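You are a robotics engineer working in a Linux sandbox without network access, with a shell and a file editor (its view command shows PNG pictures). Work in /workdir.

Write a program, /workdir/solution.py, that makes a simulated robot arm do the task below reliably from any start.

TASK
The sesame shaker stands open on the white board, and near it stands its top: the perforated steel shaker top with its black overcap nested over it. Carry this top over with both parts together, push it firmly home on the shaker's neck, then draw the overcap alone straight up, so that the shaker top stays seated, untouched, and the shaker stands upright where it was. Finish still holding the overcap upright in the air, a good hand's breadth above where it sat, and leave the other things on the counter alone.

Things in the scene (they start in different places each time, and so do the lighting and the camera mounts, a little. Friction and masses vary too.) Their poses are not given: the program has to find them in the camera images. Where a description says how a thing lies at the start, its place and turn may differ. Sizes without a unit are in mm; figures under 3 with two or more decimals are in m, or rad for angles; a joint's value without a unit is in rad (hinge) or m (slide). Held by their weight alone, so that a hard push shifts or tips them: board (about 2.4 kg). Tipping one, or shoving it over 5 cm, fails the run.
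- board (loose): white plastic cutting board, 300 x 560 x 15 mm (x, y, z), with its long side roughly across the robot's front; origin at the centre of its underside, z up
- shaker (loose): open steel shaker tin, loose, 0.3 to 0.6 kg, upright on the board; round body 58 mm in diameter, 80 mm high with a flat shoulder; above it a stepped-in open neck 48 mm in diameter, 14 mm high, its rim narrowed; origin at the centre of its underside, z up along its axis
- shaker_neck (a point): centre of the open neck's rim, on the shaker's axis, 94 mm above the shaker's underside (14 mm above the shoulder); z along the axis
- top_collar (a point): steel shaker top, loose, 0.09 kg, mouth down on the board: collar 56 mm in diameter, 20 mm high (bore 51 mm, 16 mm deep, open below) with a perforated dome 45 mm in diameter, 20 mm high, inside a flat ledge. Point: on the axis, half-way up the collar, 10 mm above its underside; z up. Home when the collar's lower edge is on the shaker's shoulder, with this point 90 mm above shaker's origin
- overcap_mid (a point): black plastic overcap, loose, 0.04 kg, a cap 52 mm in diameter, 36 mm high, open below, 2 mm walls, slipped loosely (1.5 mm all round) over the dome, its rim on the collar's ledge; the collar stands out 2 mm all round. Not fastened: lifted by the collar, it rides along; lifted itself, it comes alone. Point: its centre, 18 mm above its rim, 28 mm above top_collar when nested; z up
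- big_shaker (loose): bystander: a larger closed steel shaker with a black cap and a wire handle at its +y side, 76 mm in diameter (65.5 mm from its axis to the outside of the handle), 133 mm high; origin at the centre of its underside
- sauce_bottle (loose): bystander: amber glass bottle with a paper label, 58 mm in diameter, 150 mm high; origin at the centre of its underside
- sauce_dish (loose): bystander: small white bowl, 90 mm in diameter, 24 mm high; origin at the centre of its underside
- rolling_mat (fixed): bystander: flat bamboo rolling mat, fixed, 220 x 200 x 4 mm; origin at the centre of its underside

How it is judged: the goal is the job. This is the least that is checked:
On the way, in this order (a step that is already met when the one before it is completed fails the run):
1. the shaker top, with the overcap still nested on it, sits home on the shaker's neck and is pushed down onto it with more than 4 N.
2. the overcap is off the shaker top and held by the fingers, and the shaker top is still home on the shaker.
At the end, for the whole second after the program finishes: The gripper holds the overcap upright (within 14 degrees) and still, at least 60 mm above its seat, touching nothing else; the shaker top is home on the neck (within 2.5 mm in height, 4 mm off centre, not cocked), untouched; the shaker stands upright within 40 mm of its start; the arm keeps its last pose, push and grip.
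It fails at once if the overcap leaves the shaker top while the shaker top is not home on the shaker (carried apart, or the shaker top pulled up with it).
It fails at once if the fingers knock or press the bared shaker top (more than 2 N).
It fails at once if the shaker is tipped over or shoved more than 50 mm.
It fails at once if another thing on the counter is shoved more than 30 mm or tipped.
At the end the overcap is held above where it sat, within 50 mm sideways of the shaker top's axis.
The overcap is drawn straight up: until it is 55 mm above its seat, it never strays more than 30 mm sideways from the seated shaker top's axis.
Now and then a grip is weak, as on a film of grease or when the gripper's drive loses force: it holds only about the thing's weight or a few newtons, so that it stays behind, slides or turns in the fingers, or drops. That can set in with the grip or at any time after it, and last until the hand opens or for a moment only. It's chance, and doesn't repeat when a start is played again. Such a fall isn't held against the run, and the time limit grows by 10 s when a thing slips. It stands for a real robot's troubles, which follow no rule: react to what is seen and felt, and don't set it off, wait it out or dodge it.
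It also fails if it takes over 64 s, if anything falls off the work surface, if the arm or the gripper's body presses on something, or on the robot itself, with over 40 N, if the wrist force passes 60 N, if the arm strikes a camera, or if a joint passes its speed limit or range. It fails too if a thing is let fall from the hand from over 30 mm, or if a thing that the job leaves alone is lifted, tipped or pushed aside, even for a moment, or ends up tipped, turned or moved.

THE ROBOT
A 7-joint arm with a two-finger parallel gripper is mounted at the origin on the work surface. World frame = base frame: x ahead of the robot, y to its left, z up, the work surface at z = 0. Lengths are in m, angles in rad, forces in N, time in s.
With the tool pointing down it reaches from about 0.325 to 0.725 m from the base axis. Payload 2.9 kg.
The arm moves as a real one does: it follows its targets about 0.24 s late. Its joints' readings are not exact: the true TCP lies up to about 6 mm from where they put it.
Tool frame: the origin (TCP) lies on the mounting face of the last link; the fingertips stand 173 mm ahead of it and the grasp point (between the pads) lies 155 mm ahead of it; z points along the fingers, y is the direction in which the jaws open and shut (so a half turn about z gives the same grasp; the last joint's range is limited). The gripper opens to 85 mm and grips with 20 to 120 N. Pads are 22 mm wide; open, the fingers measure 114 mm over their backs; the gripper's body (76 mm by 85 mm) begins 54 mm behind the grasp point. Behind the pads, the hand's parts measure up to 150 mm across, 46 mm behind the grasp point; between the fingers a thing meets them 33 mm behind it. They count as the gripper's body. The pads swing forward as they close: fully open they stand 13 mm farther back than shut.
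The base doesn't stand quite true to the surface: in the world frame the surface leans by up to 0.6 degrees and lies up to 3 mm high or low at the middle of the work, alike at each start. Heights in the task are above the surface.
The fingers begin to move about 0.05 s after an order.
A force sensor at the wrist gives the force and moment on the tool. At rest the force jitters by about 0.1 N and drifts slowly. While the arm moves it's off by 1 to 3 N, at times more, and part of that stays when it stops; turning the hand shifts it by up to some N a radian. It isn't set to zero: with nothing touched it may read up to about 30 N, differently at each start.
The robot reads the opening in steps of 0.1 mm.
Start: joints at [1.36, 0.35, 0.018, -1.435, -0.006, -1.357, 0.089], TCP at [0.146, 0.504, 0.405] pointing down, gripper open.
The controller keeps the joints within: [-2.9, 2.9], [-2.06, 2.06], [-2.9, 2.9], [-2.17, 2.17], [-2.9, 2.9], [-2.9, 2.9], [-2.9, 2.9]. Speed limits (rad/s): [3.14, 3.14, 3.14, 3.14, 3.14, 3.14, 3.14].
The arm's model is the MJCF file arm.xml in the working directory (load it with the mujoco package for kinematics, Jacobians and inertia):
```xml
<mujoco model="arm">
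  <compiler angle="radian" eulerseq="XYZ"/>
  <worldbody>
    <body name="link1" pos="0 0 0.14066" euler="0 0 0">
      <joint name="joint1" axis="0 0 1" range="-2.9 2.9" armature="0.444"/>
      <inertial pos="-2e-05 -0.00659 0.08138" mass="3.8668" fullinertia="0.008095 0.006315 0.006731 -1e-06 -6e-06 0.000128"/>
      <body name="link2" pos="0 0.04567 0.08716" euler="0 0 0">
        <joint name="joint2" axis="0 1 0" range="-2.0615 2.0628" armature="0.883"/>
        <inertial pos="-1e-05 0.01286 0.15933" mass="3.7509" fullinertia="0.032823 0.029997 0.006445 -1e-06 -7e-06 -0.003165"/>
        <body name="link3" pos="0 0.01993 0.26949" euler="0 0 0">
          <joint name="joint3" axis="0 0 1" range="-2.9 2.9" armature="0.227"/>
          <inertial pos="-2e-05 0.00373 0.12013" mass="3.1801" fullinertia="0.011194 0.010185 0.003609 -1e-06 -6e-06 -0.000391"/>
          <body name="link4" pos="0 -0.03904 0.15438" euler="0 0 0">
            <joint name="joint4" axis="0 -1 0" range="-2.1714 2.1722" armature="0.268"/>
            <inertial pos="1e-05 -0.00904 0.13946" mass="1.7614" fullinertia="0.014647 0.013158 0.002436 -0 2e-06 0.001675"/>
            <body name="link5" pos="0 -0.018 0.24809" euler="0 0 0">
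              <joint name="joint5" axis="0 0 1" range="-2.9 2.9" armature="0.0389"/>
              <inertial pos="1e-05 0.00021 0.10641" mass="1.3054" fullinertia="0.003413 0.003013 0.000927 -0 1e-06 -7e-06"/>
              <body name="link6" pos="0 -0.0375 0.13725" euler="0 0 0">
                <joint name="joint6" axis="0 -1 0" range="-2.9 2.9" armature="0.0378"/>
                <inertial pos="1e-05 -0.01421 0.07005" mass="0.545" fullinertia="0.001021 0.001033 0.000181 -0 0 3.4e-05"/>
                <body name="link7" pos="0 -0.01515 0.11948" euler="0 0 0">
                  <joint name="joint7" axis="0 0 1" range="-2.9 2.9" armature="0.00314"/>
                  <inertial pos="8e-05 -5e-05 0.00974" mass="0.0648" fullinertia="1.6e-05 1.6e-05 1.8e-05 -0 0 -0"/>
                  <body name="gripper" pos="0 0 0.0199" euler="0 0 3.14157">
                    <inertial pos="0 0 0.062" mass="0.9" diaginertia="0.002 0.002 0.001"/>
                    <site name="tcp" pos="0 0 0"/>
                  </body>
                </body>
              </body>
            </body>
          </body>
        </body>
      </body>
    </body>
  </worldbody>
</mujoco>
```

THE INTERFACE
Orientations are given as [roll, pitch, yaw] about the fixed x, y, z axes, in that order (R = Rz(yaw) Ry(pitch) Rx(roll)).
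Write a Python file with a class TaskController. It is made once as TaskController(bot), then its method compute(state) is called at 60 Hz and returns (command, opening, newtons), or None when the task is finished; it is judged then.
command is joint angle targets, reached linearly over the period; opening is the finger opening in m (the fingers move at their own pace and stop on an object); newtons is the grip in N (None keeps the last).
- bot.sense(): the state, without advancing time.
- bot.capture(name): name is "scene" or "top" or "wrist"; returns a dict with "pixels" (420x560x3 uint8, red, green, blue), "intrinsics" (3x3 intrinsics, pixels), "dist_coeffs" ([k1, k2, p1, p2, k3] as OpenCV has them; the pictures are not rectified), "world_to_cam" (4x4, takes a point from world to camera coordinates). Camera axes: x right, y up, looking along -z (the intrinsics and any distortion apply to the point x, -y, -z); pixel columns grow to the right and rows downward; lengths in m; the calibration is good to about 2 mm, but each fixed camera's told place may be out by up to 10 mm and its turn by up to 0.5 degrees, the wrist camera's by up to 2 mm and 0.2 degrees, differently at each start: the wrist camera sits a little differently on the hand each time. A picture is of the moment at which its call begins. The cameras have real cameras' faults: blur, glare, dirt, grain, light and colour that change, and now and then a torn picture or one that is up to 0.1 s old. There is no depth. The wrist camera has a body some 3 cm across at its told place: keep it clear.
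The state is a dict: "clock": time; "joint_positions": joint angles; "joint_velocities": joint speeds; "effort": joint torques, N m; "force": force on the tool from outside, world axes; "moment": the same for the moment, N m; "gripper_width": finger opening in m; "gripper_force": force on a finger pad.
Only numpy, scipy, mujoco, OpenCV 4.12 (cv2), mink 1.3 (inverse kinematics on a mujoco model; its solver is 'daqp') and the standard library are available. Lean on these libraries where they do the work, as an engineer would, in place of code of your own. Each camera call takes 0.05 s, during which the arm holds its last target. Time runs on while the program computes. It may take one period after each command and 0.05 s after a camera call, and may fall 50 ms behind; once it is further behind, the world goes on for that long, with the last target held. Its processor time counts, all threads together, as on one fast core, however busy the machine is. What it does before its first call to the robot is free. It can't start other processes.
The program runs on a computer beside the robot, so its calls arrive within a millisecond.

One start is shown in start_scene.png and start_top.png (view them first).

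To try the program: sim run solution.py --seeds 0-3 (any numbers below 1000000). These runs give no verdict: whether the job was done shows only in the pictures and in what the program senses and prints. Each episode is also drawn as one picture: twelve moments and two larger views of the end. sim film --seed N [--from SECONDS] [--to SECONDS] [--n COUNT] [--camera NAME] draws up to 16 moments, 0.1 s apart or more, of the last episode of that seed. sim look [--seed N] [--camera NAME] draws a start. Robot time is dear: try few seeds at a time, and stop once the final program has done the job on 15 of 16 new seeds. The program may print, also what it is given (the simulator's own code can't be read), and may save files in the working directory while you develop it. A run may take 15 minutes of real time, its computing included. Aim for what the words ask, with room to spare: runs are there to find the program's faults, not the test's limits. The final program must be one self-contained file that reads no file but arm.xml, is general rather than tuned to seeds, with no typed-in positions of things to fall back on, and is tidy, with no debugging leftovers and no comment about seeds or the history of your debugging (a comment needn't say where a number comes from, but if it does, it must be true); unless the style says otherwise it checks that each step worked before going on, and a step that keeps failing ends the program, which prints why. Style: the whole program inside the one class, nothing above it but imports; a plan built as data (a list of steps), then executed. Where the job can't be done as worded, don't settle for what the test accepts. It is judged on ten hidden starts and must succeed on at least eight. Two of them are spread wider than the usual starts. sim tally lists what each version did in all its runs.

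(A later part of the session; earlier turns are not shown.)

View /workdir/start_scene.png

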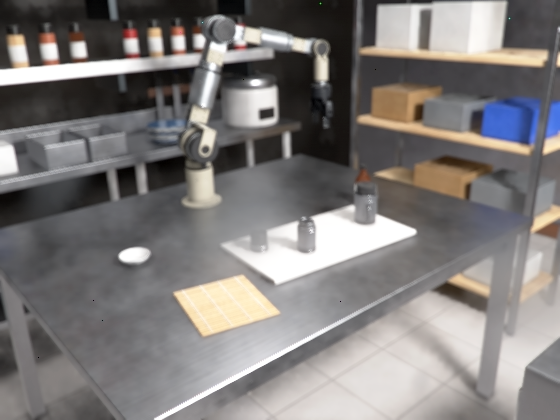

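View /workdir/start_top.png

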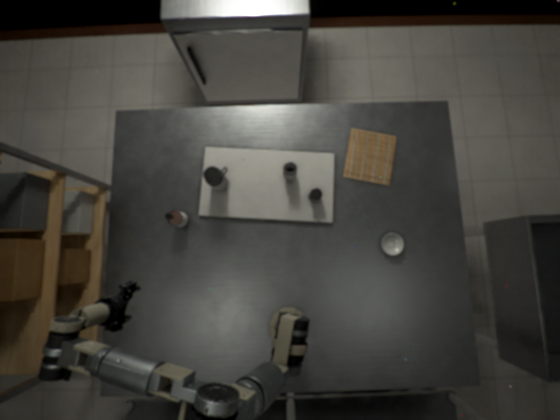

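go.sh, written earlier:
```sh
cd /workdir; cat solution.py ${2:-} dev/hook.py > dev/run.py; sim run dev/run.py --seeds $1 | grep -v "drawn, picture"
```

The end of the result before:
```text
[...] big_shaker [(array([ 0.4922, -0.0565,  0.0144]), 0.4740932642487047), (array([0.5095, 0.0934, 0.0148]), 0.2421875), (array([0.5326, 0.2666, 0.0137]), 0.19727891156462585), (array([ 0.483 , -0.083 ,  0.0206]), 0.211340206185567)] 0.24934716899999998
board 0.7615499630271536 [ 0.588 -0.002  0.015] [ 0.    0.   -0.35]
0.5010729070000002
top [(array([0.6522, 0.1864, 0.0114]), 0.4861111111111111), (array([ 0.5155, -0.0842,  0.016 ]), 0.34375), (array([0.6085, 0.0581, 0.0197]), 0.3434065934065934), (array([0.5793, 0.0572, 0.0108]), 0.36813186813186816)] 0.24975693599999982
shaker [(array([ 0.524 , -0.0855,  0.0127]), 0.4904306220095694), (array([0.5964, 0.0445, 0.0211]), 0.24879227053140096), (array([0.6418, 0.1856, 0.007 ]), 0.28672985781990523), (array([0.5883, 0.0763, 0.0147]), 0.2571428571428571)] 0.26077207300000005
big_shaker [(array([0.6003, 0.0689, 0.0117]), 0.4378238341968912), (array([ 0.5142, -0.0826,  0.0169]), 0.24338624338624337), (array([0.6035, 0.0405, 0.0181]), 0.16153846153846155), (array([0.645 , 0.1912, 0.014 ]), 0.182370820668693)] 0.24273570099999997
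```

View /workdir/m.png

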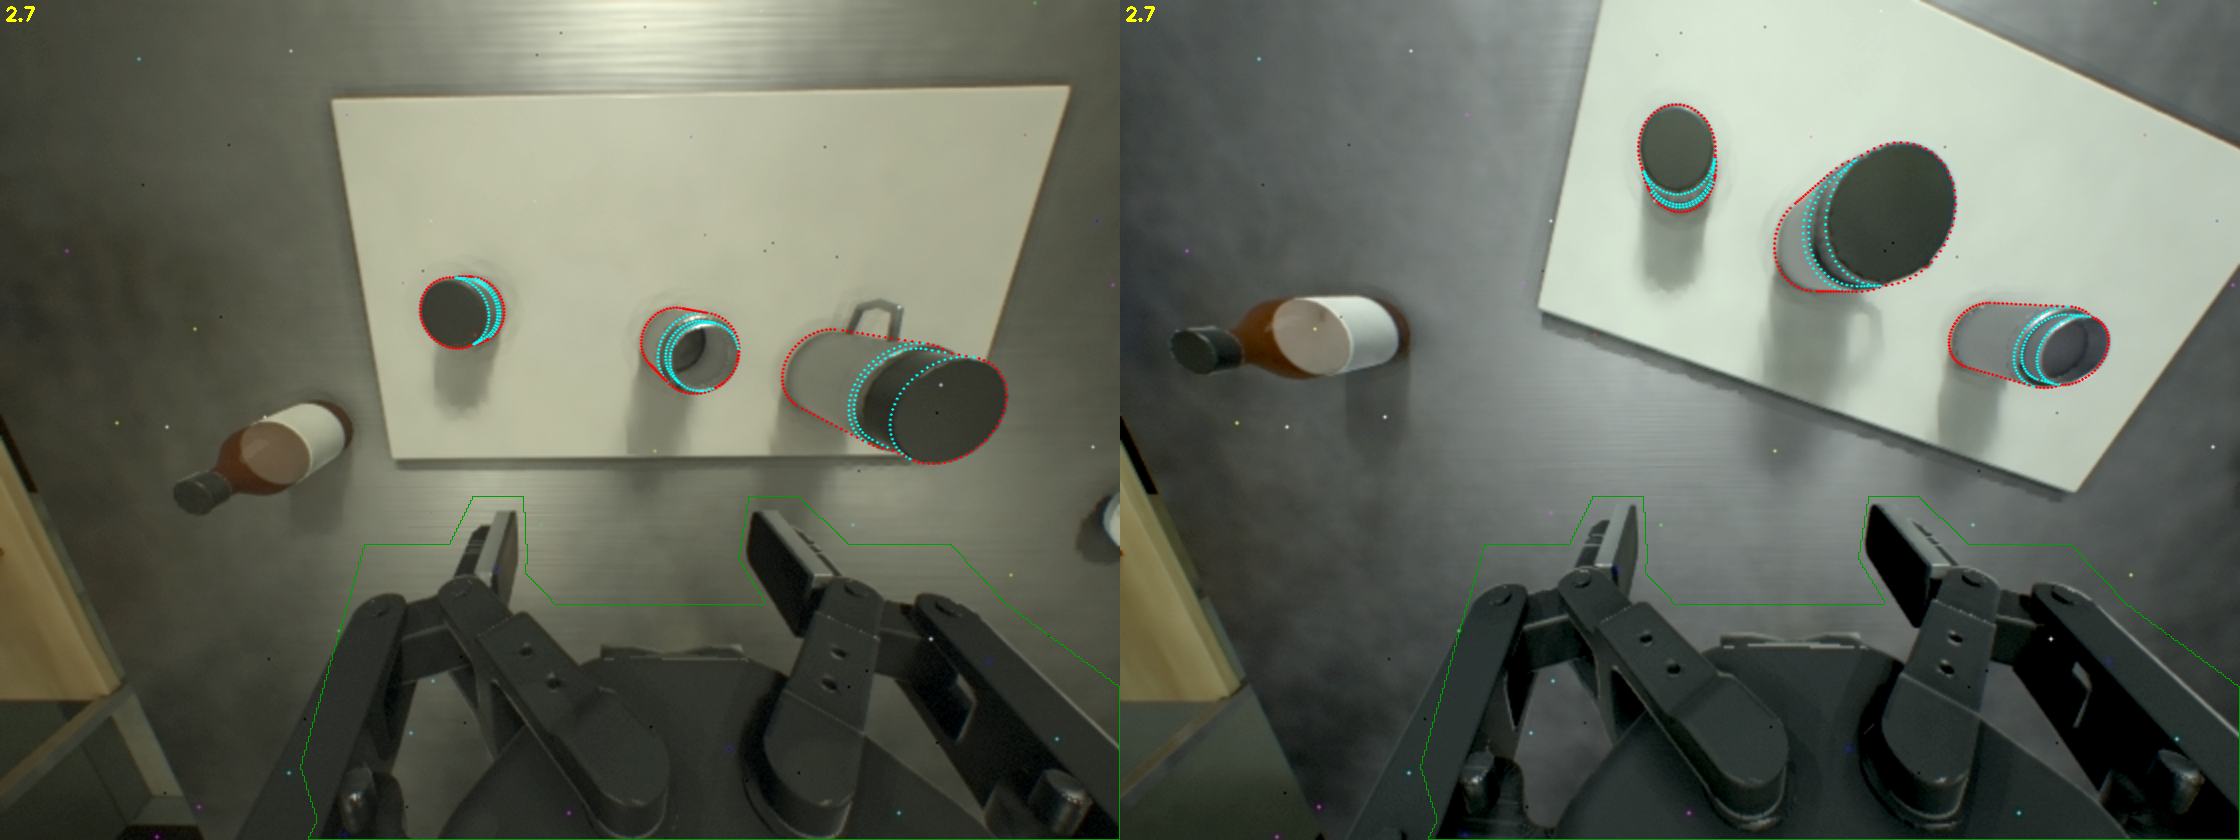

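```bash
cd /workdir; python - <<'E'
s=open('solution.py').read()
s=s.replace("palm = self.grid((-0.038, 0.038), (0.0, 0.045), (0.04, 0.082))","palm = self.grid((-0.032, 0.032), (0.0, 0.045), (0.04, 0.075))")
s=s.replace("""        good = (weights > 0.12) & (np.abs(misfit(place)) < weights)
""","""        outer = np.concatenate([edge[4] for edge in edges])
        good = ((weights > 0.25) & (np.abs(misfit(place)) < weights))[outer]
""").replace("(points, pixels, normals, weight) in","(points, pixels, normals, weight, _) in").replace("normals[seen], weight[seen]","normals[seen], weight[seen], outer[seen]")
open('solution.py','w').write(s)
E
OMP_NUM_THREADS=1 python dev/t1.py; bash dev/go.sh 2-3
```

```text
board 0.7150249649905975 [ 0.528 -0.062  0.015] [0. 0. 0.]
0.49723374700000006
top [(array([0.5075, 0.1227, 0.0121]), 0.9058823529411765), (array([ 0.5849, -0.1791,  0.0132]), 0.38823529411764707), (array([ 0.577 , -0.1326,  0.0132]), 0.3674698795180723), (array([ 0.5675, -0.1015,  0.0075]), 0.30625)] 0.410918891
shaker [(array([0.5104, 0.1242, 0.011 ]), 0.21717171717171718), (array([ 0.5876, -0.189 ,  0.011 ]), 0.7151898734177216), (array([ 0.4751, -0.1225,  0.0173]), 0.36666666666666664), (array([ 0.5753, -0.1094,  0.0169]), 0.19411764705882353)] 0.303933413
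big_shaker [(array([ 0.4779, -0.1328,  0.0144]), 0.6884422110552764), (array([ 0.5713, -0.1188,  0.0082]), 0.2085889570552147), (array([ 0.5965, -0.1936,  0.0135]), 0.304635761589404), (array([0.508 , 0.1465, 0.0163]), 0.21359223300970873)] 0.2543556490000001
board 0.8301679283533916 [0.564 0.082 0.015] [0. 0. 0.]
0.4913381699999999
top [(array([0.5457, 0.2655, 0.0116]), 0.7325581395348837), (array([0.5146, 0.0729, 0.0167]), 0.3546511627906977), (array([0.5207, 0.1014, 0.0185]), 0.34705882352941175), (array([0.5453, 0.2877, 0.0153]), 0.4171779141104294)] 0.25611473600000023
shaker [(array([0.5194, 0.0851, 0.014 ]), 0.75), (array([0.5481, 0.256 , 0.0053]), 0.2967032967032967), (array([ 0.4877, -0.0323,  0.0174]), 0.27722772277227725), (array([ 0.4784, -0.0669,  0.0143]), 0.11650485436893204)] 0.2603120740000002
big_shaker [(array([ 0.4922, -0.0565,  0.0144]), 0.6553398058252428), (array([0.5095, 0.0934, 0.0148]), 0.23076923076923078), (array([0.5326, 0.2666, 0.0137]), 0.2), (array([ 0.483 , -0.083 ,  0.0206]), 0.13942307692307693)] 0.29086728399999995
board 0.7615499630271536 [ 0.588 -0.002  0.015] [ 0.    0.   -0.35]
0.5022594840000001
top [(array([0.6522, 0.1864, 0.0114]), 0.5755813953488372), (array([ 0.5155, -0.0842,  0.016 ]), 0.375), (array([0.6085, 0.0581, 0.0197]), 0.29069767441860467), (array([0.5793, 0.0572, 0.0108]), 0.38953488372093026)] 0.24895541600000026
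shaker [(array([ 0.524 , -0.0855,  0.0127]), 0.8383838383838383), (array([0.5964, 0.0445, 0.0211]), 0.27941176470588236), (array([0.6418, 0.1856, 0.007 ]), 0.165), (array([0.5883, 0.0763, 0.0147]), 0.25)] 0.2593802949999997
big_shaker [(array([0.6003, 0.0689, 0.0117]), 0.5776699029126213), (array([ 0.5142, -0.0826,  0.0169]), 0.25), (array([0.6035, 0.0405, 0.0181]), 0.1761904761904762), (array([0.645 , 0.1912, 0.014 ]), 0.1242603550295858)] 0.24820766599999988
seed 2: ran (26.87 s, 1.12 s of it while the program computed)
  peaks (forces smoothed over 0.04 s; joint_speed as a share of its limit): {'wrist_N': 17.43, 'joint_speed': 0.4}
  printed:
    0.00 board 0.8301679283533916 [0.564 0.082 0.015] [0. 0. 0.]
    3.64 [[(array([0.5452, 0.2653, 0.0124]), 0.7619047619047619), (array([0.508 , 0.0942, 0.0148]), 0.25), (array([0.5175, 0.0651, 0.0159]), 0.35542168674698793), (array([ 0.4743, -0.0578,  0.0143]), 0.2727272727272727)], [(array([0.5192, 0.0851, 0.0136]), 0.7647058823529411), (array([0.5405, 0.2665, 0.0005]), 0.31313131313131315), (array([ 0.4807, -0.0453,  0.0109]), 0.25980392156862747), (array([ 0.5036, -0.0553,  0.015 ]), 0.17142857142857143)], [(array([ 0.4913, -0.0574,  0.0137]), 0.6298076923076923), (array([0.5092, 0.0842, 0.016 ]), 0.2549019607843137), (array([0.5316, 0.2715, 0.0125]), 0.23039215686274508), (array([ 0.4804, -0.0818,  0.0157]), 0.12380952380952381)]]
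    3.64 {'top': array([0.5452, 0.2653, 0.0124]), 'shaker': array([0.5192, 0.0851, 0.0136]), 'big_shaker': array([ 0.4913, -0.0574,  0.0137])} {'top': 0.5028098286295568, 'shaker': 0.6625098423916665}
    6.95 shaker [0.5192 0.0851 0.0136] [0.5189 0.0838 0.0126] 0.7048192771084337 [(array([0.5192, 0.084 , 0.0102]), 0.890625), (array([0.5185, 0.0833, 0.0121]), 0.7254901960784313)]
    10.62 top [0.5452 0.2653 0.0124] [0.5442 0.2649 0.0102] 0.7721518987341772 [(array([0.5446, 0.2649, 0.0054]), 0.8428571428571429), (array([0.5437, 0.2644, 0.0094]), 0.875)]
    12.90 grip 0.054391999999999996 48.656556364148855
    12.90 in hand (array([0.5438, 0.2645, 0.0102]), 0.6774193548387096) [0.5442 0.2649 0.0102]
    12.90 held [-0.0007  0.0001  0.1805]
    14.35 held [-0.0009  0.0001  0.1804]
    16.32 shaker from hover (array([0.5188, 0.0832, 0.0127]), 0.5106382978723404) [0.5189 0.0838 0.0126]
    16.38 push [ 0.023   0.0707 22.3172] 21.866666666666703 [0. 0. 0.]
    16.48 push [ 0.0232  0.0765 22.1353] 21.06666666666679 [-0.0105 -0.266  -0.1325]
    16.58 push [ 0.0189  0.0862 21.7507] 20.26666666666688 [ 0.1693 -0.2746  0.022 ]
    16.68 push [ 0.0074  0.0942 21.1428] 19.466666666666967 [-0.0392  0.0225 -0.3972]
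    16.78 push [ 0.0027  0.0878 20.4265] 18.666666666667055 [-0.1256 -0.2183 -0.0529]
    16.88 push [ 0.0025  0.0798 19.6669] 17.866666666667143 [-0.1181 -0.5012  0.0299]
    16.98 push [ 0.0027  0.0746 18.8855] 17.06666666666723 [ 0.1885 -0.2618 -0.1315]
    17.08 push [ 0.0017  0.0794 18.095 ] 16.26666666666732 [ 0.0681  0.3042 -0.2846]
    17.18 push [ 0.0002  0.087  17.298 ] 15.466666666667406 [-0.4653 -0.1157 -0.062 ]
    17.28 push [ 0.0005  0.0886 16.5015] 14.666666666667494 [ 0.0433  0.0024 -0.1482]
    17.38 push [ 0.0005  0.0825 15.7018] 13.866666666667582 [-0.0062  0.3568 -0.0884]
    17.48 push [ 0.0012  0.0782 14.9028] 13.06666666666767 [-0.2305 -0.2008 -0.5109]
    17.58 push [ 0.0014  0.0782 14.1039] 12.266666666667758 [ 0.1679  0.0006 -0.1675]
    17.68 push [ 0.001   0.0819 13.3041] 11.466666666667846 [-0.2002 -0.1222 -0.2471]
    17.78 push [ 0.0015  0.0877 12.5042] 10.666666666667934 [-0.0878 -0.1647 -0.5126]
    17.88 push [ 0.0014  0.0868 11.7041] 9.866666666668023 [0.0398 0.1014 0.0381]
    17.98 push [ 0.0013  0.0819 10.9046] 9.06666666666811 [-0.0986 -0.1095 -0.2297]
    18.08 push [ 0.0024  0.0752 10.1023] 8.266666666668199 [ 0.0588 -0.0929  0.0817]
    18.18 push [ 0.0308 -0.1064  9.3028] 7.466666666668287 [ 0.1828 -0.2387 -0.0051]
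    18.28 push [ 0.034  -0.1194  8.5042] 6.666666666668375 [-0.0766  0.0818  0.0657]
    18.38 push [ 0.0339 -0.1157  7.7045] 5.866666666668463 [ 0.1475 -0.0916  0.2826]
    18.48 push [ 0.0324 -0.1074  6.9051] 5.066666666668551 [0.0977 0.2514 0.3444]
    18.58 push [ 0.0323 -0.1073  6.1039] 4.266666666668639 [-0.0116  0.2973 -0.247 ]
    18.68 push [ 0.0334 -0.1107  5.3039] 3.4666666666687274 [ 0.127  -0.0755 -0.0254]
    18.78 push [ 0.0331 -0.1132  4.5027] 2.6666666666688155 [0.2734 0.0514 0.0161]
    18.88 push [ 0.0343 -0.1158  3.7043] 1.8666666666689036 [ 0.1924  0.056  -0.1178]
    18.98 push [ 0.0339 -0.1103  2.9037] 1.0666666666689917 [ 0.0612  0.2907 -0.1896]
    19.08 push [ 0.0322 -0.1057  2.1024] 0.2666666666690798 [-0.3239 -0.0676 -0.102 ]
    19.18 push [ 0.0333 -0.1074  1.3038] -0.5333333333308321 [-0.1826  0.0437  0.1419]
    19.28 push [ 0.0333 -0.1085  0.5045] -1.333333333330744 [-0.085  -0.2316 -0.0192]
    19.38 push [ 0.0338 -0.1124 -0.2952] -2.133333333330656 [ 0.01    0.0092 -0.1095]
    19.48 push [ 0.1409 -0.101  -0.6873] -2.933333333330568 [-0.3101  0.0612  2.7021]
    19.58 push [ 0.3006 -0.096  -0.7637] -3.7333333333304797 [-1.473   0.0435  7.6073]
    19.72 hold [ 0.4469 -0.0897 -0.8283] [-2.7468 -0.2755 14.0702]
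    19.82 hold [ 0.5083 -0.0862 -0.8533] [-3.4149 -0.1477 16.1921]
    19.92 hold [ 0.5029 -0.0849 -0.8662] [-3.8876 -0.1218 17.326 ]
    20.02 hold [ 0.4983 -0.0869 -0.869 ] [-4.0946 -0.065  17.7268]
    20.12 hold [ 0.496  -0.0874 -0.8733] [-4.0044 -0.0898 18.1008]
    20.22 hold [ 0.4935 -0.0869 -0.874 ] [-4.2371 -0.1288 18.1881]
    22.92 grip 0.051792 31.35231574997306
    saved 682aef
seed 3: ran (26.09 s, 0.76 s of it while the program computed)
  peaks (forces smoothed over 0.04 s; joint_speed as a share of its limit): {'wrist_N': 14.76, 'joint_speed': 0.55}
  printed:
    0.00 board 0.7360286978649583 [0.588 0.034 0.015] [ 0.   0.  -0.1]
    3.66 [[(array([0.611 , 0.0221, 0.0125]), 0.5903614457831325), (array([0.6957, 0.154 , 0.0154]), 0.3), (array([0.602 , 0.1693, 0.0067]), 0.3372093023255814), (array([ 0.5663, -0.0602,  0.0047]), 0.33125)], [(array([0.7005, 0.155 , 0.0135]), 0.6274509803921569), (array([0.6064, 0.0227, 0.0119]), 0.29591836734693877), (array([ 0.5709, -0.0619,  0.0154]), 0.2891566265060241), (array([0.6475, 0.1588, 0.0159]), 0.17857142857142858)], [(array([ 0.5799, -0.0696,  0.0142]), 0.5730337078651685), (array([0.5945, 0.0243, 0.0135]), 0.13861386138613863), (array([0.707 , 0.1535, 0.0139]), 0.21637426900584794), (array([ 0.5776, -0.0034,  0.0145]), 0.1511627906976744)]]
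    3.66 {'top': array([0.611 , 0.0221, 0.0125]), 'shaker': array([0.7005, 0.155 , 0.0135]), 'big_shaker': array([ 0.5799, -0.0696,  0.0142])} {'top': 1.1861558263853846, 'shaker': 0.46776878249877285}
    7.01 shaker [0.7005 0.155  0.0135] [0.6998 0.1537 0.0128] 0.7469879518072289 [(array([0.7001, 0.1542, 0.0112]), 0.984375), (array([0.6989, 0.1526, 0.0112]), 0.7647058823529411)]
    10.82 top [0.611  0.0221 0.0125] [0.6106 0.0211 0.0132] 0.7151898734177216 [(array([0.6109, 0.0211, 0.0076]), 0.8), (array([0.6104, 0.0199, 0.0119]), 0.7727272727272727)]
    13.09 grip 0.054391999999999996 47.449603476561606
    13.09 in hand (array([0.6092, 0.0202, 0.0132]), 0.4666666666666667) [0.6106 0.0211 0.0132]
    13.09 held [-0.0016 -0.0012  0.1804]
    14.53 held [ 0.0012 -0.0013  0.1804]
    16.44 shaker from hover (array([0.699 , 0.1527, 0.0128]), 0.5053763440860215) [0.6998 0.1537 0.0128]
    16.51 push [ 0.219  -0.8879 22.453 ] 21.866666666666703 [0. 0. 0.]
    16.61 push [ 0.1413 -0.6014 22.2626] 21.06666666666679 [-0.0239 -0.0552  0.1236]
    16.71 push [ 0.079  -0.3544 21.8738] 20.26666666666688 [-0.0674 -0.3206  0.0177]
    16.81 push [ 0.0507 -0.2727 21.2472] 19.466666666666967 [ 0.0502 -0.01   -0.0435]
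    16.91 push [ 0.0418 -0.2572 20.5203] 18.666666666667055 [-0.249   0.1012 -0.2725]
    17.01 push [ 0.0398 -0.2593 19.7513] 17.866666666667143 [ 0.0812 -0.1691  0.0645]
    17.11 push [ 0.0389 -0.2595 18.9674] 17.06666666666723 [0.1174 0.2513 0.2647]
    17.21 push [ 0.0384 -0.2595 18.1773] 16.26666666666732 [0.3511 0.1533 0.0809]
    17.31 push [ 0.0092  0.0197 17.3655] 15.466666666667406 [ 0.3322 -0.0925  0.1103]
    17.41 push [-0.2364 -0.043  16.554 ] 14.666666666667494 [-0.0281 -0.3818 -0.0172]
    17.51 push [-0.1642 -0.0287 15.6839] 13.866666666667582 [ 0.0883  0.1421 -0.2588]
    17.61 push [-0.1412 -0.0072 14.8873] 13.06666666666767 [-0.0424  0.2089 -0.079 ]
    17.71 push [-0.1508 -0.0054 14.0976] 12.266666666667758 [ 0.1343 -0.0901  0.3305]
    17.81 push [-0.1571 -0.0177 13.3109] 11.466666666667846 [0.0619 0.3071 0.1617]
    17.91 push [-0.1499 -0.0043 12.5128] 10.666666666667934 [-0.2933  0.0902  0.0733]
    18.01 push [-0.1336  0.0214 11.6969] 9.866666666668023 [-0.1657  0.1674  0.1218]
    18.11 push [-0.1233  0.0355 10.8851] 9.06666666666811 [-0.7283  0.1883  0.3453]
    18.21 push [-0.1147  0.0502 10.0785] 8.266666666668199 [-0.3285 -0.2691  0.2087]
    18.31 push [-0.1082  0.0626  9.2779] 7.466666666668287 [-0.6319  0.4173  0.4321]
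    18.41 push [-0.1012  0.072   8.4761] 6.666666666668375 [-1.0803 -0.1151  0.4754]
    18.51 push [-0.0937  0.078   7.684 ] 5.866666666668463 [-0.917   0.0134  0.556 ]
    18.61 push [-0.009   0.0291  7.3789] 5.066666666668551 [-1.2639 -0.0384  2.4021]
    18.71 push [0.0274 0.0202 7.3162] 4.266666666668639 [-2.1454 -0.017   5.2276]
    18.81 push [0.0213 0.0338 7.264 ] 3.4666666666687274 [-2.9849  0.0755  8.8549]
    18.94 hold [0.0179 0.1108 7.2195] [-3.9326 -0.3405 13.2658]
    19.04 hold [0.0277 0.1497 7.2013] [-4.4824 -0.4884 14.7923]
    19.14 hold [0.0415 0.1564 7.187 ] [-4.6161 -0.5794 14.6024]
    19.24 hold [0.2124 0.1478 7.1181] [-3.79   -0.5816 14.7048]
    19.34 hold [0.211  0.1509 7.1222] [-3.8415 -0.6849 14.6717]
    19.44 hold [0.2113 0.1499 7.1199] [-3.8444 -0.5437 14.7614]
    22.14 grip 0.051272 31.31052062897652
    saved 8e1a63
2 run
```

```bash
cd /workdir; cat > dev/t2.py <<'E'
from off import *
sh,log=load(sys.argv[1])
sheet([pic(view(c),box=(215,150,200,210),sc=2) for c in sh if c['name']=='wrist'][int(sys.argv[2]):],4)
E
python dev/t2.py 682aef 3; cp m.png m1.png; python dev/t2.py 8e1a63 3
```

View /workdir/m1.png

View /workdir/m.png

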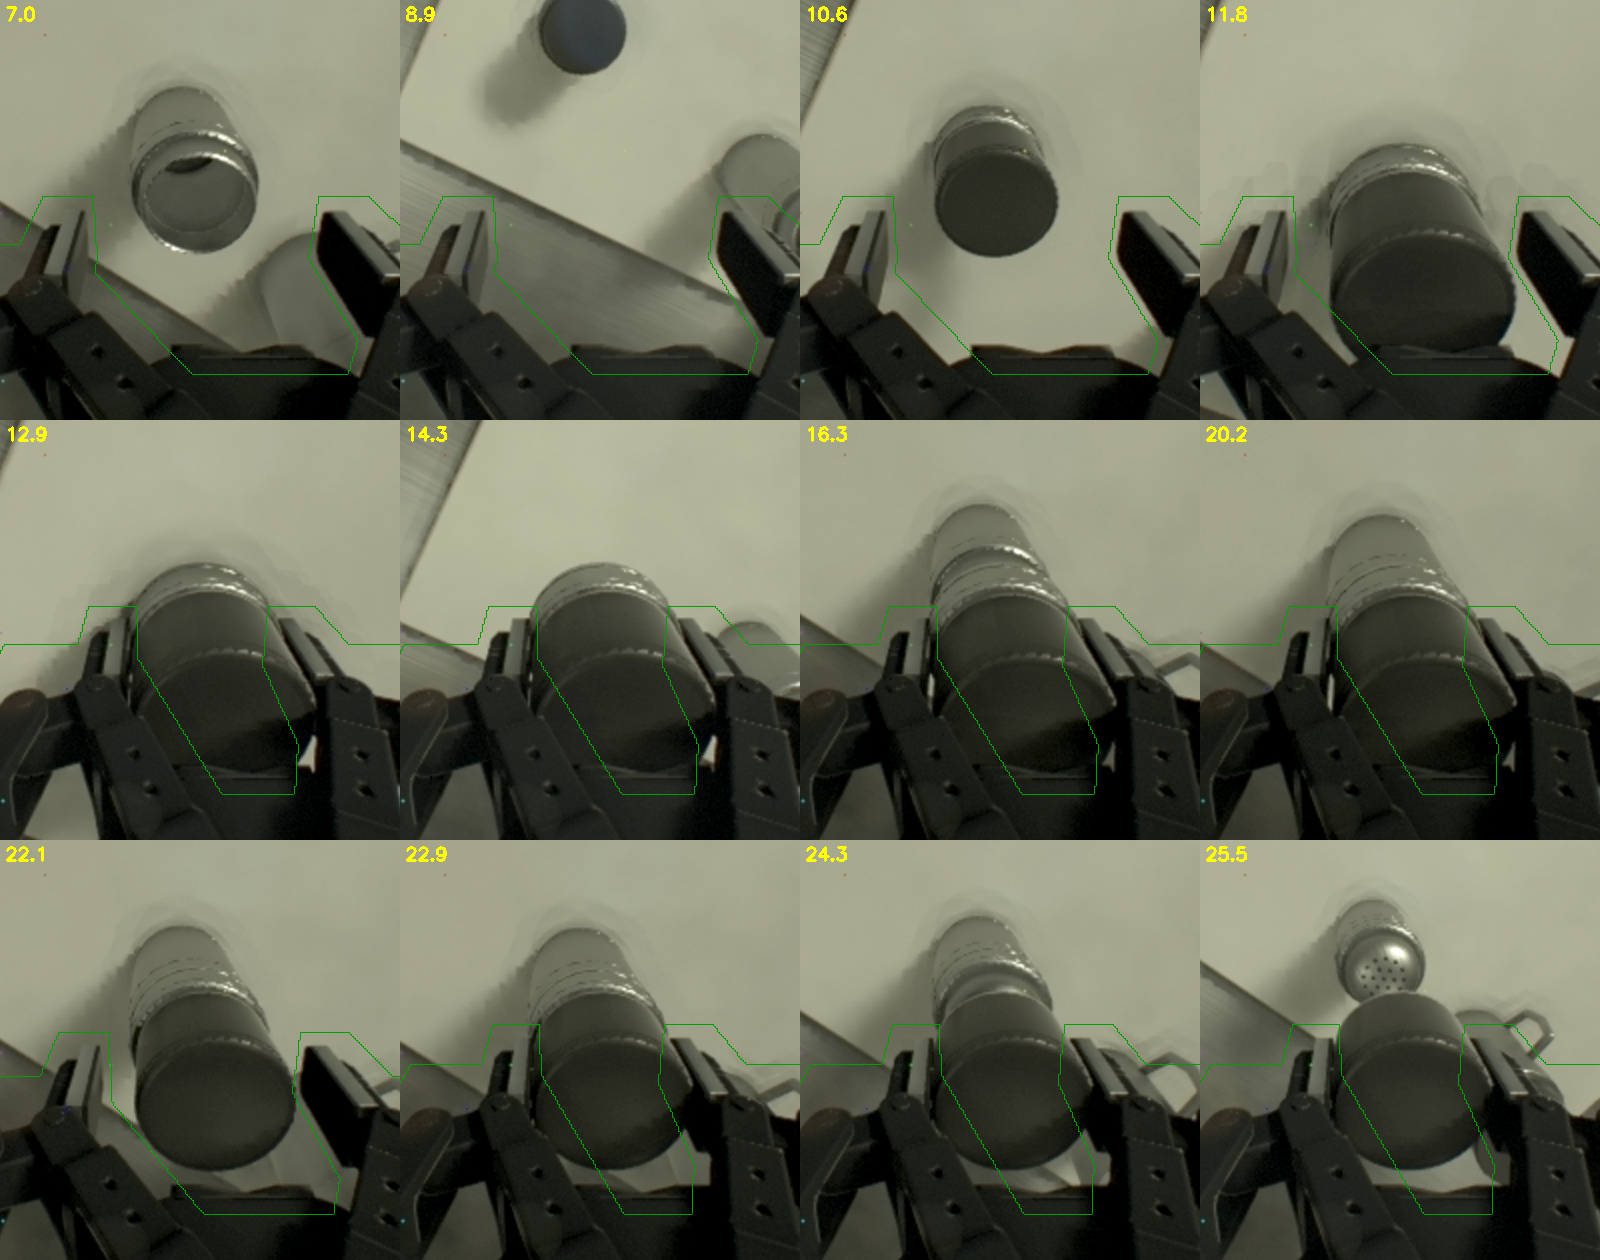

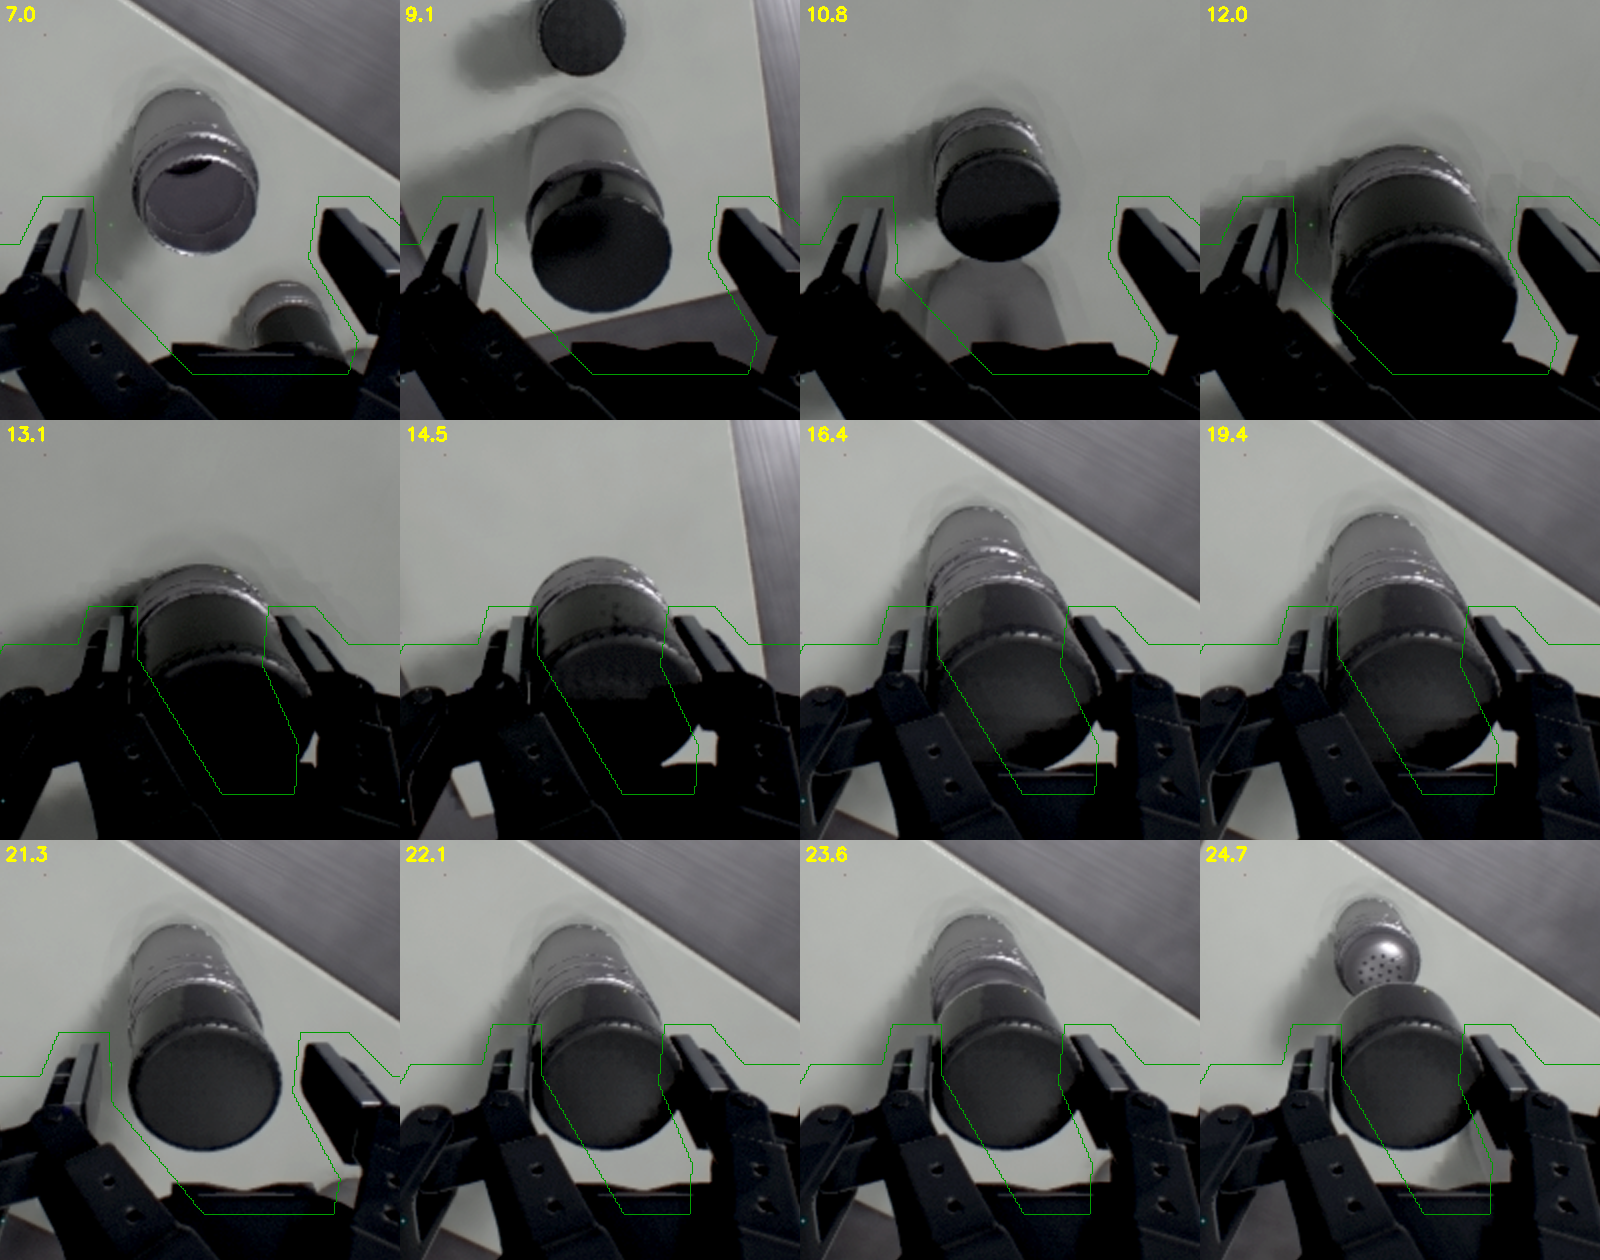

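```bash
cd /workdir; cat > dev/t3.py <<'E'
from off import *
sh,log=load(sys.argv[1]); a,b_,k=float(sys.argv[2]),float(sys.argv[3]),int(sys.argv[4])
for st,pose,p,o in [l for l in log if a<=l[0]['clock']<=b_][::k]:
    print('%.2f'%st['clock'],'cmd %.1f w %.1f F %.1f'%(o*1e3,st['gripper_width']*1e3,st['gripper_force']),np.round(p*1e3,1),np.round(st['force'],1),np.round(st['moment'],2))
E
python dev/t3.py 8e1a63 12 15 4; python dev/t3.py 8e1a63 19.5 23 6;echo;  python dev/t3.py 682aef 11.8 14.4 6
```

```text
12.01 cmd 85.0 w 85.0 F 0.0 [610.6  21.6 193.5] [ 2.9 -0.2 -0.1] [-0.   -0.04 -0.01]
12.12 cmd 53.5 w 85.0 F 0.0 [610.6  21.4 193.3] [ 2.8 -0.1  0.1] [ 0.   -0.03 -0.02]
12.19 cmd 53.5 w 79.5 F 0.0 [610.6  21.3 193.3] [ 2.8 -0.2  0.2] [-0.01 -0.03 -0.03]
12.26 cmd 53.5 w 70.5 F 0.0 [610.6  21.3 193.2] [ 3.  -0.1  0.2] [-0.   -0.04 -0.02]
12.32 cmd 53.5 w 61.0 F 0.0 [610.6  21.3 193.2] [ 2.9 -0.1  0. ] [ 0.   -0.04 -0.02]
12.39 cmd 53.5 w 54.4 F 45.3 [610.7  21.2 193.6] [3.2 0.5 0.6] [ 0.04 -0.05 -0.02]
12.46 cmd 53.5 w 54.4 F 47.5 [610.7  21.1 193.6] [3.1 0.2 5.6] [ 0.14  0.05 -0.02]
12.53 cmd 53.5 w 54.4 F 47.6 [610.8  21.1 193.6] [3.  0.4 6.7] [ 0.13  0.06 -0.03]
12.59 cmd 53.5 w 54.4 F 47.4 [610.7  21.1 193.6] [3.2 0.4 4.8] [ 0.11 -0.02 -0.03]
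12.66 cmd 53.5 w 54.4 F 47.4 [610.7  21.1 193.6] [3.2 0.4 5.8] [ 0.13  0.03 -0.03]
12.72 cmd 53.5 w 54.4 F 47.4 [610.7  21.1 193.6] [3.2 0.4 5.5] [ 0.13  0.02 -0.03]
12.79 cmd 53.5 w 54.4 F 47.4 [610.7  21.1 193.6] [3.2 0.3 5.7] [ 0.12  0.02 -0.02]
12.86 cmd 53.5 w 54.4 F 47.4 [610.7  21.1 193.6] [3.2 0.3 5.5] [ 0.13  0.02 -0.03]
12.93 cmd 53.5 w 54.4 F 47.4 [610.7  21.1 193.6] [3.1 0.3 5.5] [ 0.13  0.02 -0.02]
12.99 cmd 53.5 w 54.4 F 47.4 [610.7  21.1 193.6] [3.2 0.4 5.5] [ 0.13  0.02 -0.03]
13.06 cmd 53.5 w 54.4 F 47.4 [610.7  21.1 193.6] [3.1 0.3 5.4] [ 0.13  0.01 -0.03]
13.18 cmd 53.5 w 54.4 F 47.4 [610.7  21.1 193.6] [3.3 0.4 5.6] [ 0.13  0.02 -0.03]
13.24 cmd 53.5 w 54.4 F 47.4 [610.7  21.1 193.6] [3.1 0.4 5.6] [ 0.13  0.02 -0.03]
13.31 cmd 53.5 w 54.4 F 47.4 [610.7  21.1 193.6] [3.1 0.5 5.6] [ 0.12  0.01 -0.02]
13.38 cmd 53.5 w 54.4 F 47.4 [610.7  21.1 193.6] [3.4 0.4 5.7] [ 0.13 -0.02 -0.02]
13.44 cmd 53.5 w 54.4 F 47.1 [609.8  21.  193.8] [ 4.2  0.1 -2. ] [ 0.01 -0.14 -0.02]
13.51 cmd 53.5 w 54.4 F 47.3 [607.4  20.7 198.5] [ 0.1  0.1 -3.8] [-0.03  0.25 -0.02]
13.57 cmd 53.5 w 54.4 F 47.3 [608.2  20.9 211.4] [ 1.8 -0.5 -4.4] [ 0.01 -0.06 -0.02]
13.64 cmd 53.5 w 55.2 F 19.4 [609.2  20.9 228.2] [ 3.5 -1.  -2. ] [-0.01 -0.06 -0.02]
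13.71 cmd 53.5 w 55.5 F 7.0 [610.1  21.  247.7] [ 2.2 -0.1 -1.2] [ 0.01 -0.05 -0.02]
13.78 cmd 53.5 w 54.1 F 34.1 [610.7  21.  268.1] [ 3.1 -1.2  0.1] [ 0.   -0.06 -0.02]
13.84 cmd 53.5 w 54.1 F 34.2 [611.1  21.1 287.7] [ 2.5 -1.  -1.1] [ 0.   -0.05 -0.02]
13.91 cmd 53.5 w 54.1 F 34.2 [611.3  21.1 304.6] [ 3.7 -0.5 -0.7] [-0.01 -0.06 -0.02]
13.97 cmd 53.5 w 54.1 F 34.2 [611.1  21.1 317.3] [ 2.   0.6 -0.5] [-0.   -0.05 -0.02]
14.04 cmd 53.5 w 54.1 F 34.2 [610.9  21.1 325.9] [ 1.7  0.9 -0.4] [ 0.   -0.04 -0.02]
14.11 cmd 53.5 w 54.1 F 34.2 [610.7  21.  332. ] [ 1.9  0.3 -1. ] [-0.   -0.04 -0.02]
14.18 cmd 53.5 w 54.1 F 34.2 [610.6  21.  336.4] [ 3.  -0.3 -1.1] [ 0.   -0.04 -0.02]
14.24 cmd 53.5 w 54.1 F 34.2 [610.6  21.  339.3] [ 2.7 -0.4 -1.7] [-0.   -0.05 -0.02]
14.31 cmd 53.5 w 54.1 F 34.2 [610.5  21.  341.2] [ 3.2  0.1 -1.4] [-0.01 -0.04 -0.02]
14.38 cmd 53.5 w 54.1 F 34.2 [610.5  21.  342.4] [ 2.9  0.  -1.2] [-0.01 -0.04 -0.02]
14.44 cmd 53.5 w 54.1 F 34.2 [610.5  21.  343.3] [ 2.9 -0.1 -1.4] [ 0.   -0.04 -0.02]
14.51 cmd 53.5 w 54.1 F 34.2 [610.5  21.  343.8] [ 2.8  0.  -1.4] [-0.   -0.03 -0.02]
14.62 cmd 53.5 w 54.1 F 34.2 [610.5  21.  344.4] [ 2.8 -0.3 -1.4] [-0.01 -0.04 -0.02]
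14.69 cmd 53.5 w 54.1 F 34.2 [610.5  21.  344.6] [ 2.6 -0.1 -1.5] [-0.   -0.03 -0.02]
14.76 cmd 53.5 w 54.1 F 34.2 [610.7  21.  345. ] [ 2.5  0.3 -1.7] [-0.01 -0.02 -0.02]
14.82 cmd 53.5 w 54.1 F 34.2 [611.4  21.4 346.7] [ 2.3 -1.  -1.9] [-0.06 -0.03 -0.02]
14.89 cmd 53.5 w 54.1 F 34.2 [613.6  24.2 349.8] [ 1.8 -1.7  0.1] [-0.08  0.03 -0.02]
14.96 cmd 53.5 w 54.1 F 34.2 [618.7  30.8 350.9] [ 2.1 -0.3 -1.3] [-0.09  0.02 -0.02]
19.51 cmd 53.5 w 54.1 F 35.6 [701.9 153.5 280.3] [-0.8 -1.4 13.5] [-0.14  0.69 -0.02]
19.61 cmd 53.5 w 54.1 F 35.6 [701.9 153.5 280.3] [-0.9 -1.3 13.6] [-0.14  0.68 -0.02]
19.71 cmd 53.5 w 54.1 F 35.6 [701.9 153.5 280.3] [-0.8 -1.3 13.5] [-0.14  0.69 -0.02]
19.81 cmd 53.5 w 54.1 F 35.6 [701.9 153.5 280.2] [-0.1 -1.4 13.4] [-0.14  0.58 -0.02]
19.91 cmd 75.0 w 54.1 F 35.6 [701.8 153.5 280.2] [ 0.5 -0.8 12.6] [-0.12  0.41 -0.02]
20.01 cmd 75.0 w 60.0 F 0.0 [701.8 153.5 278.6] [ 3.2 -0.6 -1. ] [-0.02 -0.06 -0.02]
20.11 cmd 75.0 w 73.8 F 0.0 [701.9 153.4 278.8] [ 3.3 -0.9  0.5] [-0.   -0.06 -0.01]
20.21 cmd 75.0 w 75.0 F 0.0 [701.6 153.3 278.9] [ 3.1 -0.9  0.8] [-0.02 -0.05 -0.02]
20.31 cmd 75.0 w 75.0 F 0.0 [701.4 153.4 278.6] [ 2.7 -0.5 -0. ] [-0.   -0.03 -0.02]
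20.41 cmd 75.0 w 75.0 F 0.0 [701.3 153.2 278.4] [ 2.9 -0.9 -0.5] [-0.   -0.04 -0.01]
20.51 cmd 75.0 w 75.0 F 0.0 [701.3 153.4 278.7] [ 2.8 -0.8  0.1] [-0.01 -0.03 -0.01]
20.61 cmd 75.0 w 75.0 F 0.0 [701.5 153.4 279.9] [ 3.4 -0.5  0.1] [-0.01 -0.05 -0.02]
20.71 cmd 75.0 w 75.0 F 0.0 [701.8 153.4 283.4] [ 2.6 -1.6 -0.4] [-0.02 -0.04 -0.01]
20.81 cmd 75.0 w 75.0 F 0.0 [702.1 153.6 287.3] [ 3.2 -0.8 -0.4] [ 0.01 -0.05 -0.01]
20.91 cmd 75.0 w 75.0 F 0.0 [702.1 153.5 291.5] [ 3.4 -0.8  0.4] [-0.01 -0.05 -0.01]
21.01 cmd 75.0 w 75.0 F 0.0 [701.9 153.5 294.6] [ 3.1 -0.6 -0.1] [-0.01 -0.05 -0.01]
21.11 cmd 75.0 w 75.0 F 0.0 [701.8 153.5 296.3] [ 3.  -0.7  0. ] [-0.   -0.04 -0.01]
21.21 cmd 75.0 w 75.0 F 0.0 [701.8 153.5 297.2] [ 3.5 -0.8 -0.1] [-0.01 -0.04 -0.01]
21.36 cmd 48.0 w 75.0 F 0.0 [701.7 153.4 297.9] [ 3.1 -0.7  0. ] [-0.02 -0.04 -0.01]
21.46 cmd 48.0 w 67.0 F 0.0 [701.7 153.5 298.1] [ 3.2 -0.8  0.2] [-0.01 -0.05 -0.01]
21.56 cmd 48.0 w 52.3 F 0.0 [701.7 153.5 298.2] [ 2.8 -0.2 -0.2] [ 0.02 -0.02 -0.02]
21.66 cmd 48.0 w 51.3 F 31.3 [701.7 153.4 298.4] [ 2.9 -1.2 -0.4] [-0.05 -0.04 -0.02]
21.76 cmd 48.0 w 51.3 F 31.3 [701.7 153.5 298.5] [ 3.3 -0.6 -0.4] [-0.   -0.04 -0.01]
21.86 cmd 48.0 w 51.3 F 31.3 [701.8 153.5 298.7] [ 3.4 -0.8 -0.1] [-0.02 -0.05 -0.01]
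21.96 cmd 48.0 w 51.3 F 31.3 [701.8 153.5 298.7] [ 3.1 -0.8 -0.2] [-0.01 -0.05 -0.02]
22.06 cmd 48.0 w 51.3 F 31.3 [701.7 153.5 298.6] [ 3.2 -0.7 -0.6] [-0.01 -0.04 -0.01]
22.21 cmd 48.0 w 51.3 F 31.3 [701.7 153.5 298.6] [ 3.3 -0.9 -0.2] [-0.   -0.05 -0.02]
22.31 cmd 48.0 w 51.3 F 31.3 [701.8 153.5 298.6] [ 3.1 -0.7 -0.2] [-0.01 -0.05 -0.01]
22.41 cmd 48.0 w 51.3 F 31.3 [701.7 153.5 298.6] [ 3.1 -0.6 -0.2] [-0.01 -0.05 -0.01]
22.51 cmd 48.0 w 51.3 F 31.3 [701.6 153.5 299.5] [ 2.8 -0.6 -0.1] [-0.01 -0.04 -0.01]
22.61 cmd 48.0 w 51.3 F 31.3 [701.7 153.5 302.6] [ 3.6 -1.  -0.2] [-0.01 -0.05 -0.01]
22.71 cmd 48.0 w 51.3 F 31.3 [701.7 153.5 308. ] [ 3.4 -1.   0. ] [-0.01 -0.04 -0.01]
22.81 cmd 48.0 w 51.3 F 31.3 [701.8 153.5 314.2] [ 3.1 -0.9 -0.5] [-0.01 -0.05 -0.01]
22.91 cmd 48.0 w 51.3 F 31.3 [701.8 153.5 320.1] [ 3.1 -0.5  0.1] [-0.02 -0.04 -0.01]

11.80 cmd 85.0 w 85.0 F 0.0 [544.3 264.9 190.6] [-1.1 -2.8 -8.4] [ 0.15  0.04 -0.02]
11.95 cmd 53.5 w 85.0 F 0.0 [544.2 264.9 190.3] [-0.9 -3.  -8.2] [ 0.14  0.04 -0.03]
12.05 cmd 53.5 w 72.8 F 0.0 [544.2 264.9 190.3] [-0.8 -3.  -8.4] [ 0.15  0.04 -0.03]
12.15 cmd 53.5 w 58.6 F 0.0 [544.2 264.9 190.2] [-0.8 -2.8 -8.3] [ 0.14  0.05 -0.03]
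12.25 cmd 53.5 w 54.4 F 48.1 [544.2 264.9 190.7] [-0.4 -3.2 -5.4] [ 0.06 -0.09 -0.02]
12.35 cmd 53.5 w 54.4 F 48.6 [544.3 264.9 190.6] [-0.7 -2.7 -2.9] [ 0.13 -0.03 -0.02]
12.45 cmd 53.5 w 54.4 F 48.7 [544.3 265.  190.6] [-0.9 -2.7 -2. ] [ 0.1   0.   -0.03]
12.55 cmd 53.5 w 54.4 F 48.7 [544.3 265.  190.6] [-1.1 -2.8 -1.7] [ 0.1   0.01 -0.03]
12.65 cmd 53.5 w 54.4 F 48.7 [544.3 265.  190.6] [-1.  -2.7 -1.7] [ 0.1   0.02 -0.03]
12.75 cmd 53.5 w 54.4 F 48.7 [544.3 265.  190.6] [-1.  -2.6 -1.7] [ 0.11  0.01 -0.03]
12.85 cmd 53.5 w 54.4 F 48.7 [544.3 265.  190.6] [-1.1 -2.7 -1.6] [ 0.1   0.01 -0.03]
13.00 cmd 53.5 w 54.4 F 48.7 [544.3 265.  190.6] [-0.9 -2.8 -1.7] [ 0.1   0.01 -0.03]
13.10 cmd 53.5 w 54.4 F 48.7 [544.3 265.  190.6] [-1.  -2.6 -1.6] [ 0.1   0.01 -0.03]
13.20 cmd 53.5 w 54.4 F 48.7 [544.3 265.  190.6] [-0.  -2.2 -2.2] [ 0.18 -0.14 -0.03]
13.30 cmd 53.5 w 54.4 F 48.4 [541.8 263.5 193.2] [ -1.7  -1.9 -12.4] [ 0.14  0.06 -0.02]
13.40 cmd 53.5 w 54.4 F 48.4 [542.2 263.8 211.5] [ -0.4  -2.8 -11.3] [ 0.16  0.03 -0.03]
13.50 cmd 53.5 w 54.4 F 48.4 [543.3 264.3 238.5] [ -0.3  -3.2 -10.7] [ 0.14  0.03 -0.04]
13.60 cmd 53.5 w 54.4 F 48.4 [544.1 264.8 269.2] [ -2.   -4.6 -10.1] [ 0.15  0.03 -0.03]
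13.70 cmd 53.5 w 54.4 F 48.4 [544.5 265.1 297.4] [-1.1 -3.8 -9.3] [ 0.16  0.03 -0.04]
13.80 cmd 53.5 w 54.4 F 48.4 [544.4 265.  317.8] [-1.2 -3.5 -8.7] [ 0.15  0.04 -0.03]
13.90 cmd 53.5 w 54.4 F 48.4 [544.2 264.8 329.5] [-0.7 -2.8 -8.9] [ 0.14  0.04 -0.03]
14.00 cmd 53.5 w 54.4 F 48.5 [544.1 264.8 336.6] [-1.3 -3.3 -9.6] [ 0.15  0.04 -0.03]
14.10 cmd 53.5 w 54.4 F 48.5 [544.1 264.8 340.4] [-0.4 -3.1 -9.8] [ 0.15  0.04 -0.03]
14.20 cmd 53.5 w 54.4 F 48.5 [544.1 264.8 342.5] [-1.  -3.1 -9.8] [ 0.14  0.05 -0.03]
14.30 cmd 53.5 w 54.4 F 48.5 [544.1 264.8 343.7] [ -0.7  -2.7 -10. ] [ 0.14  0.04 -0.03]
```

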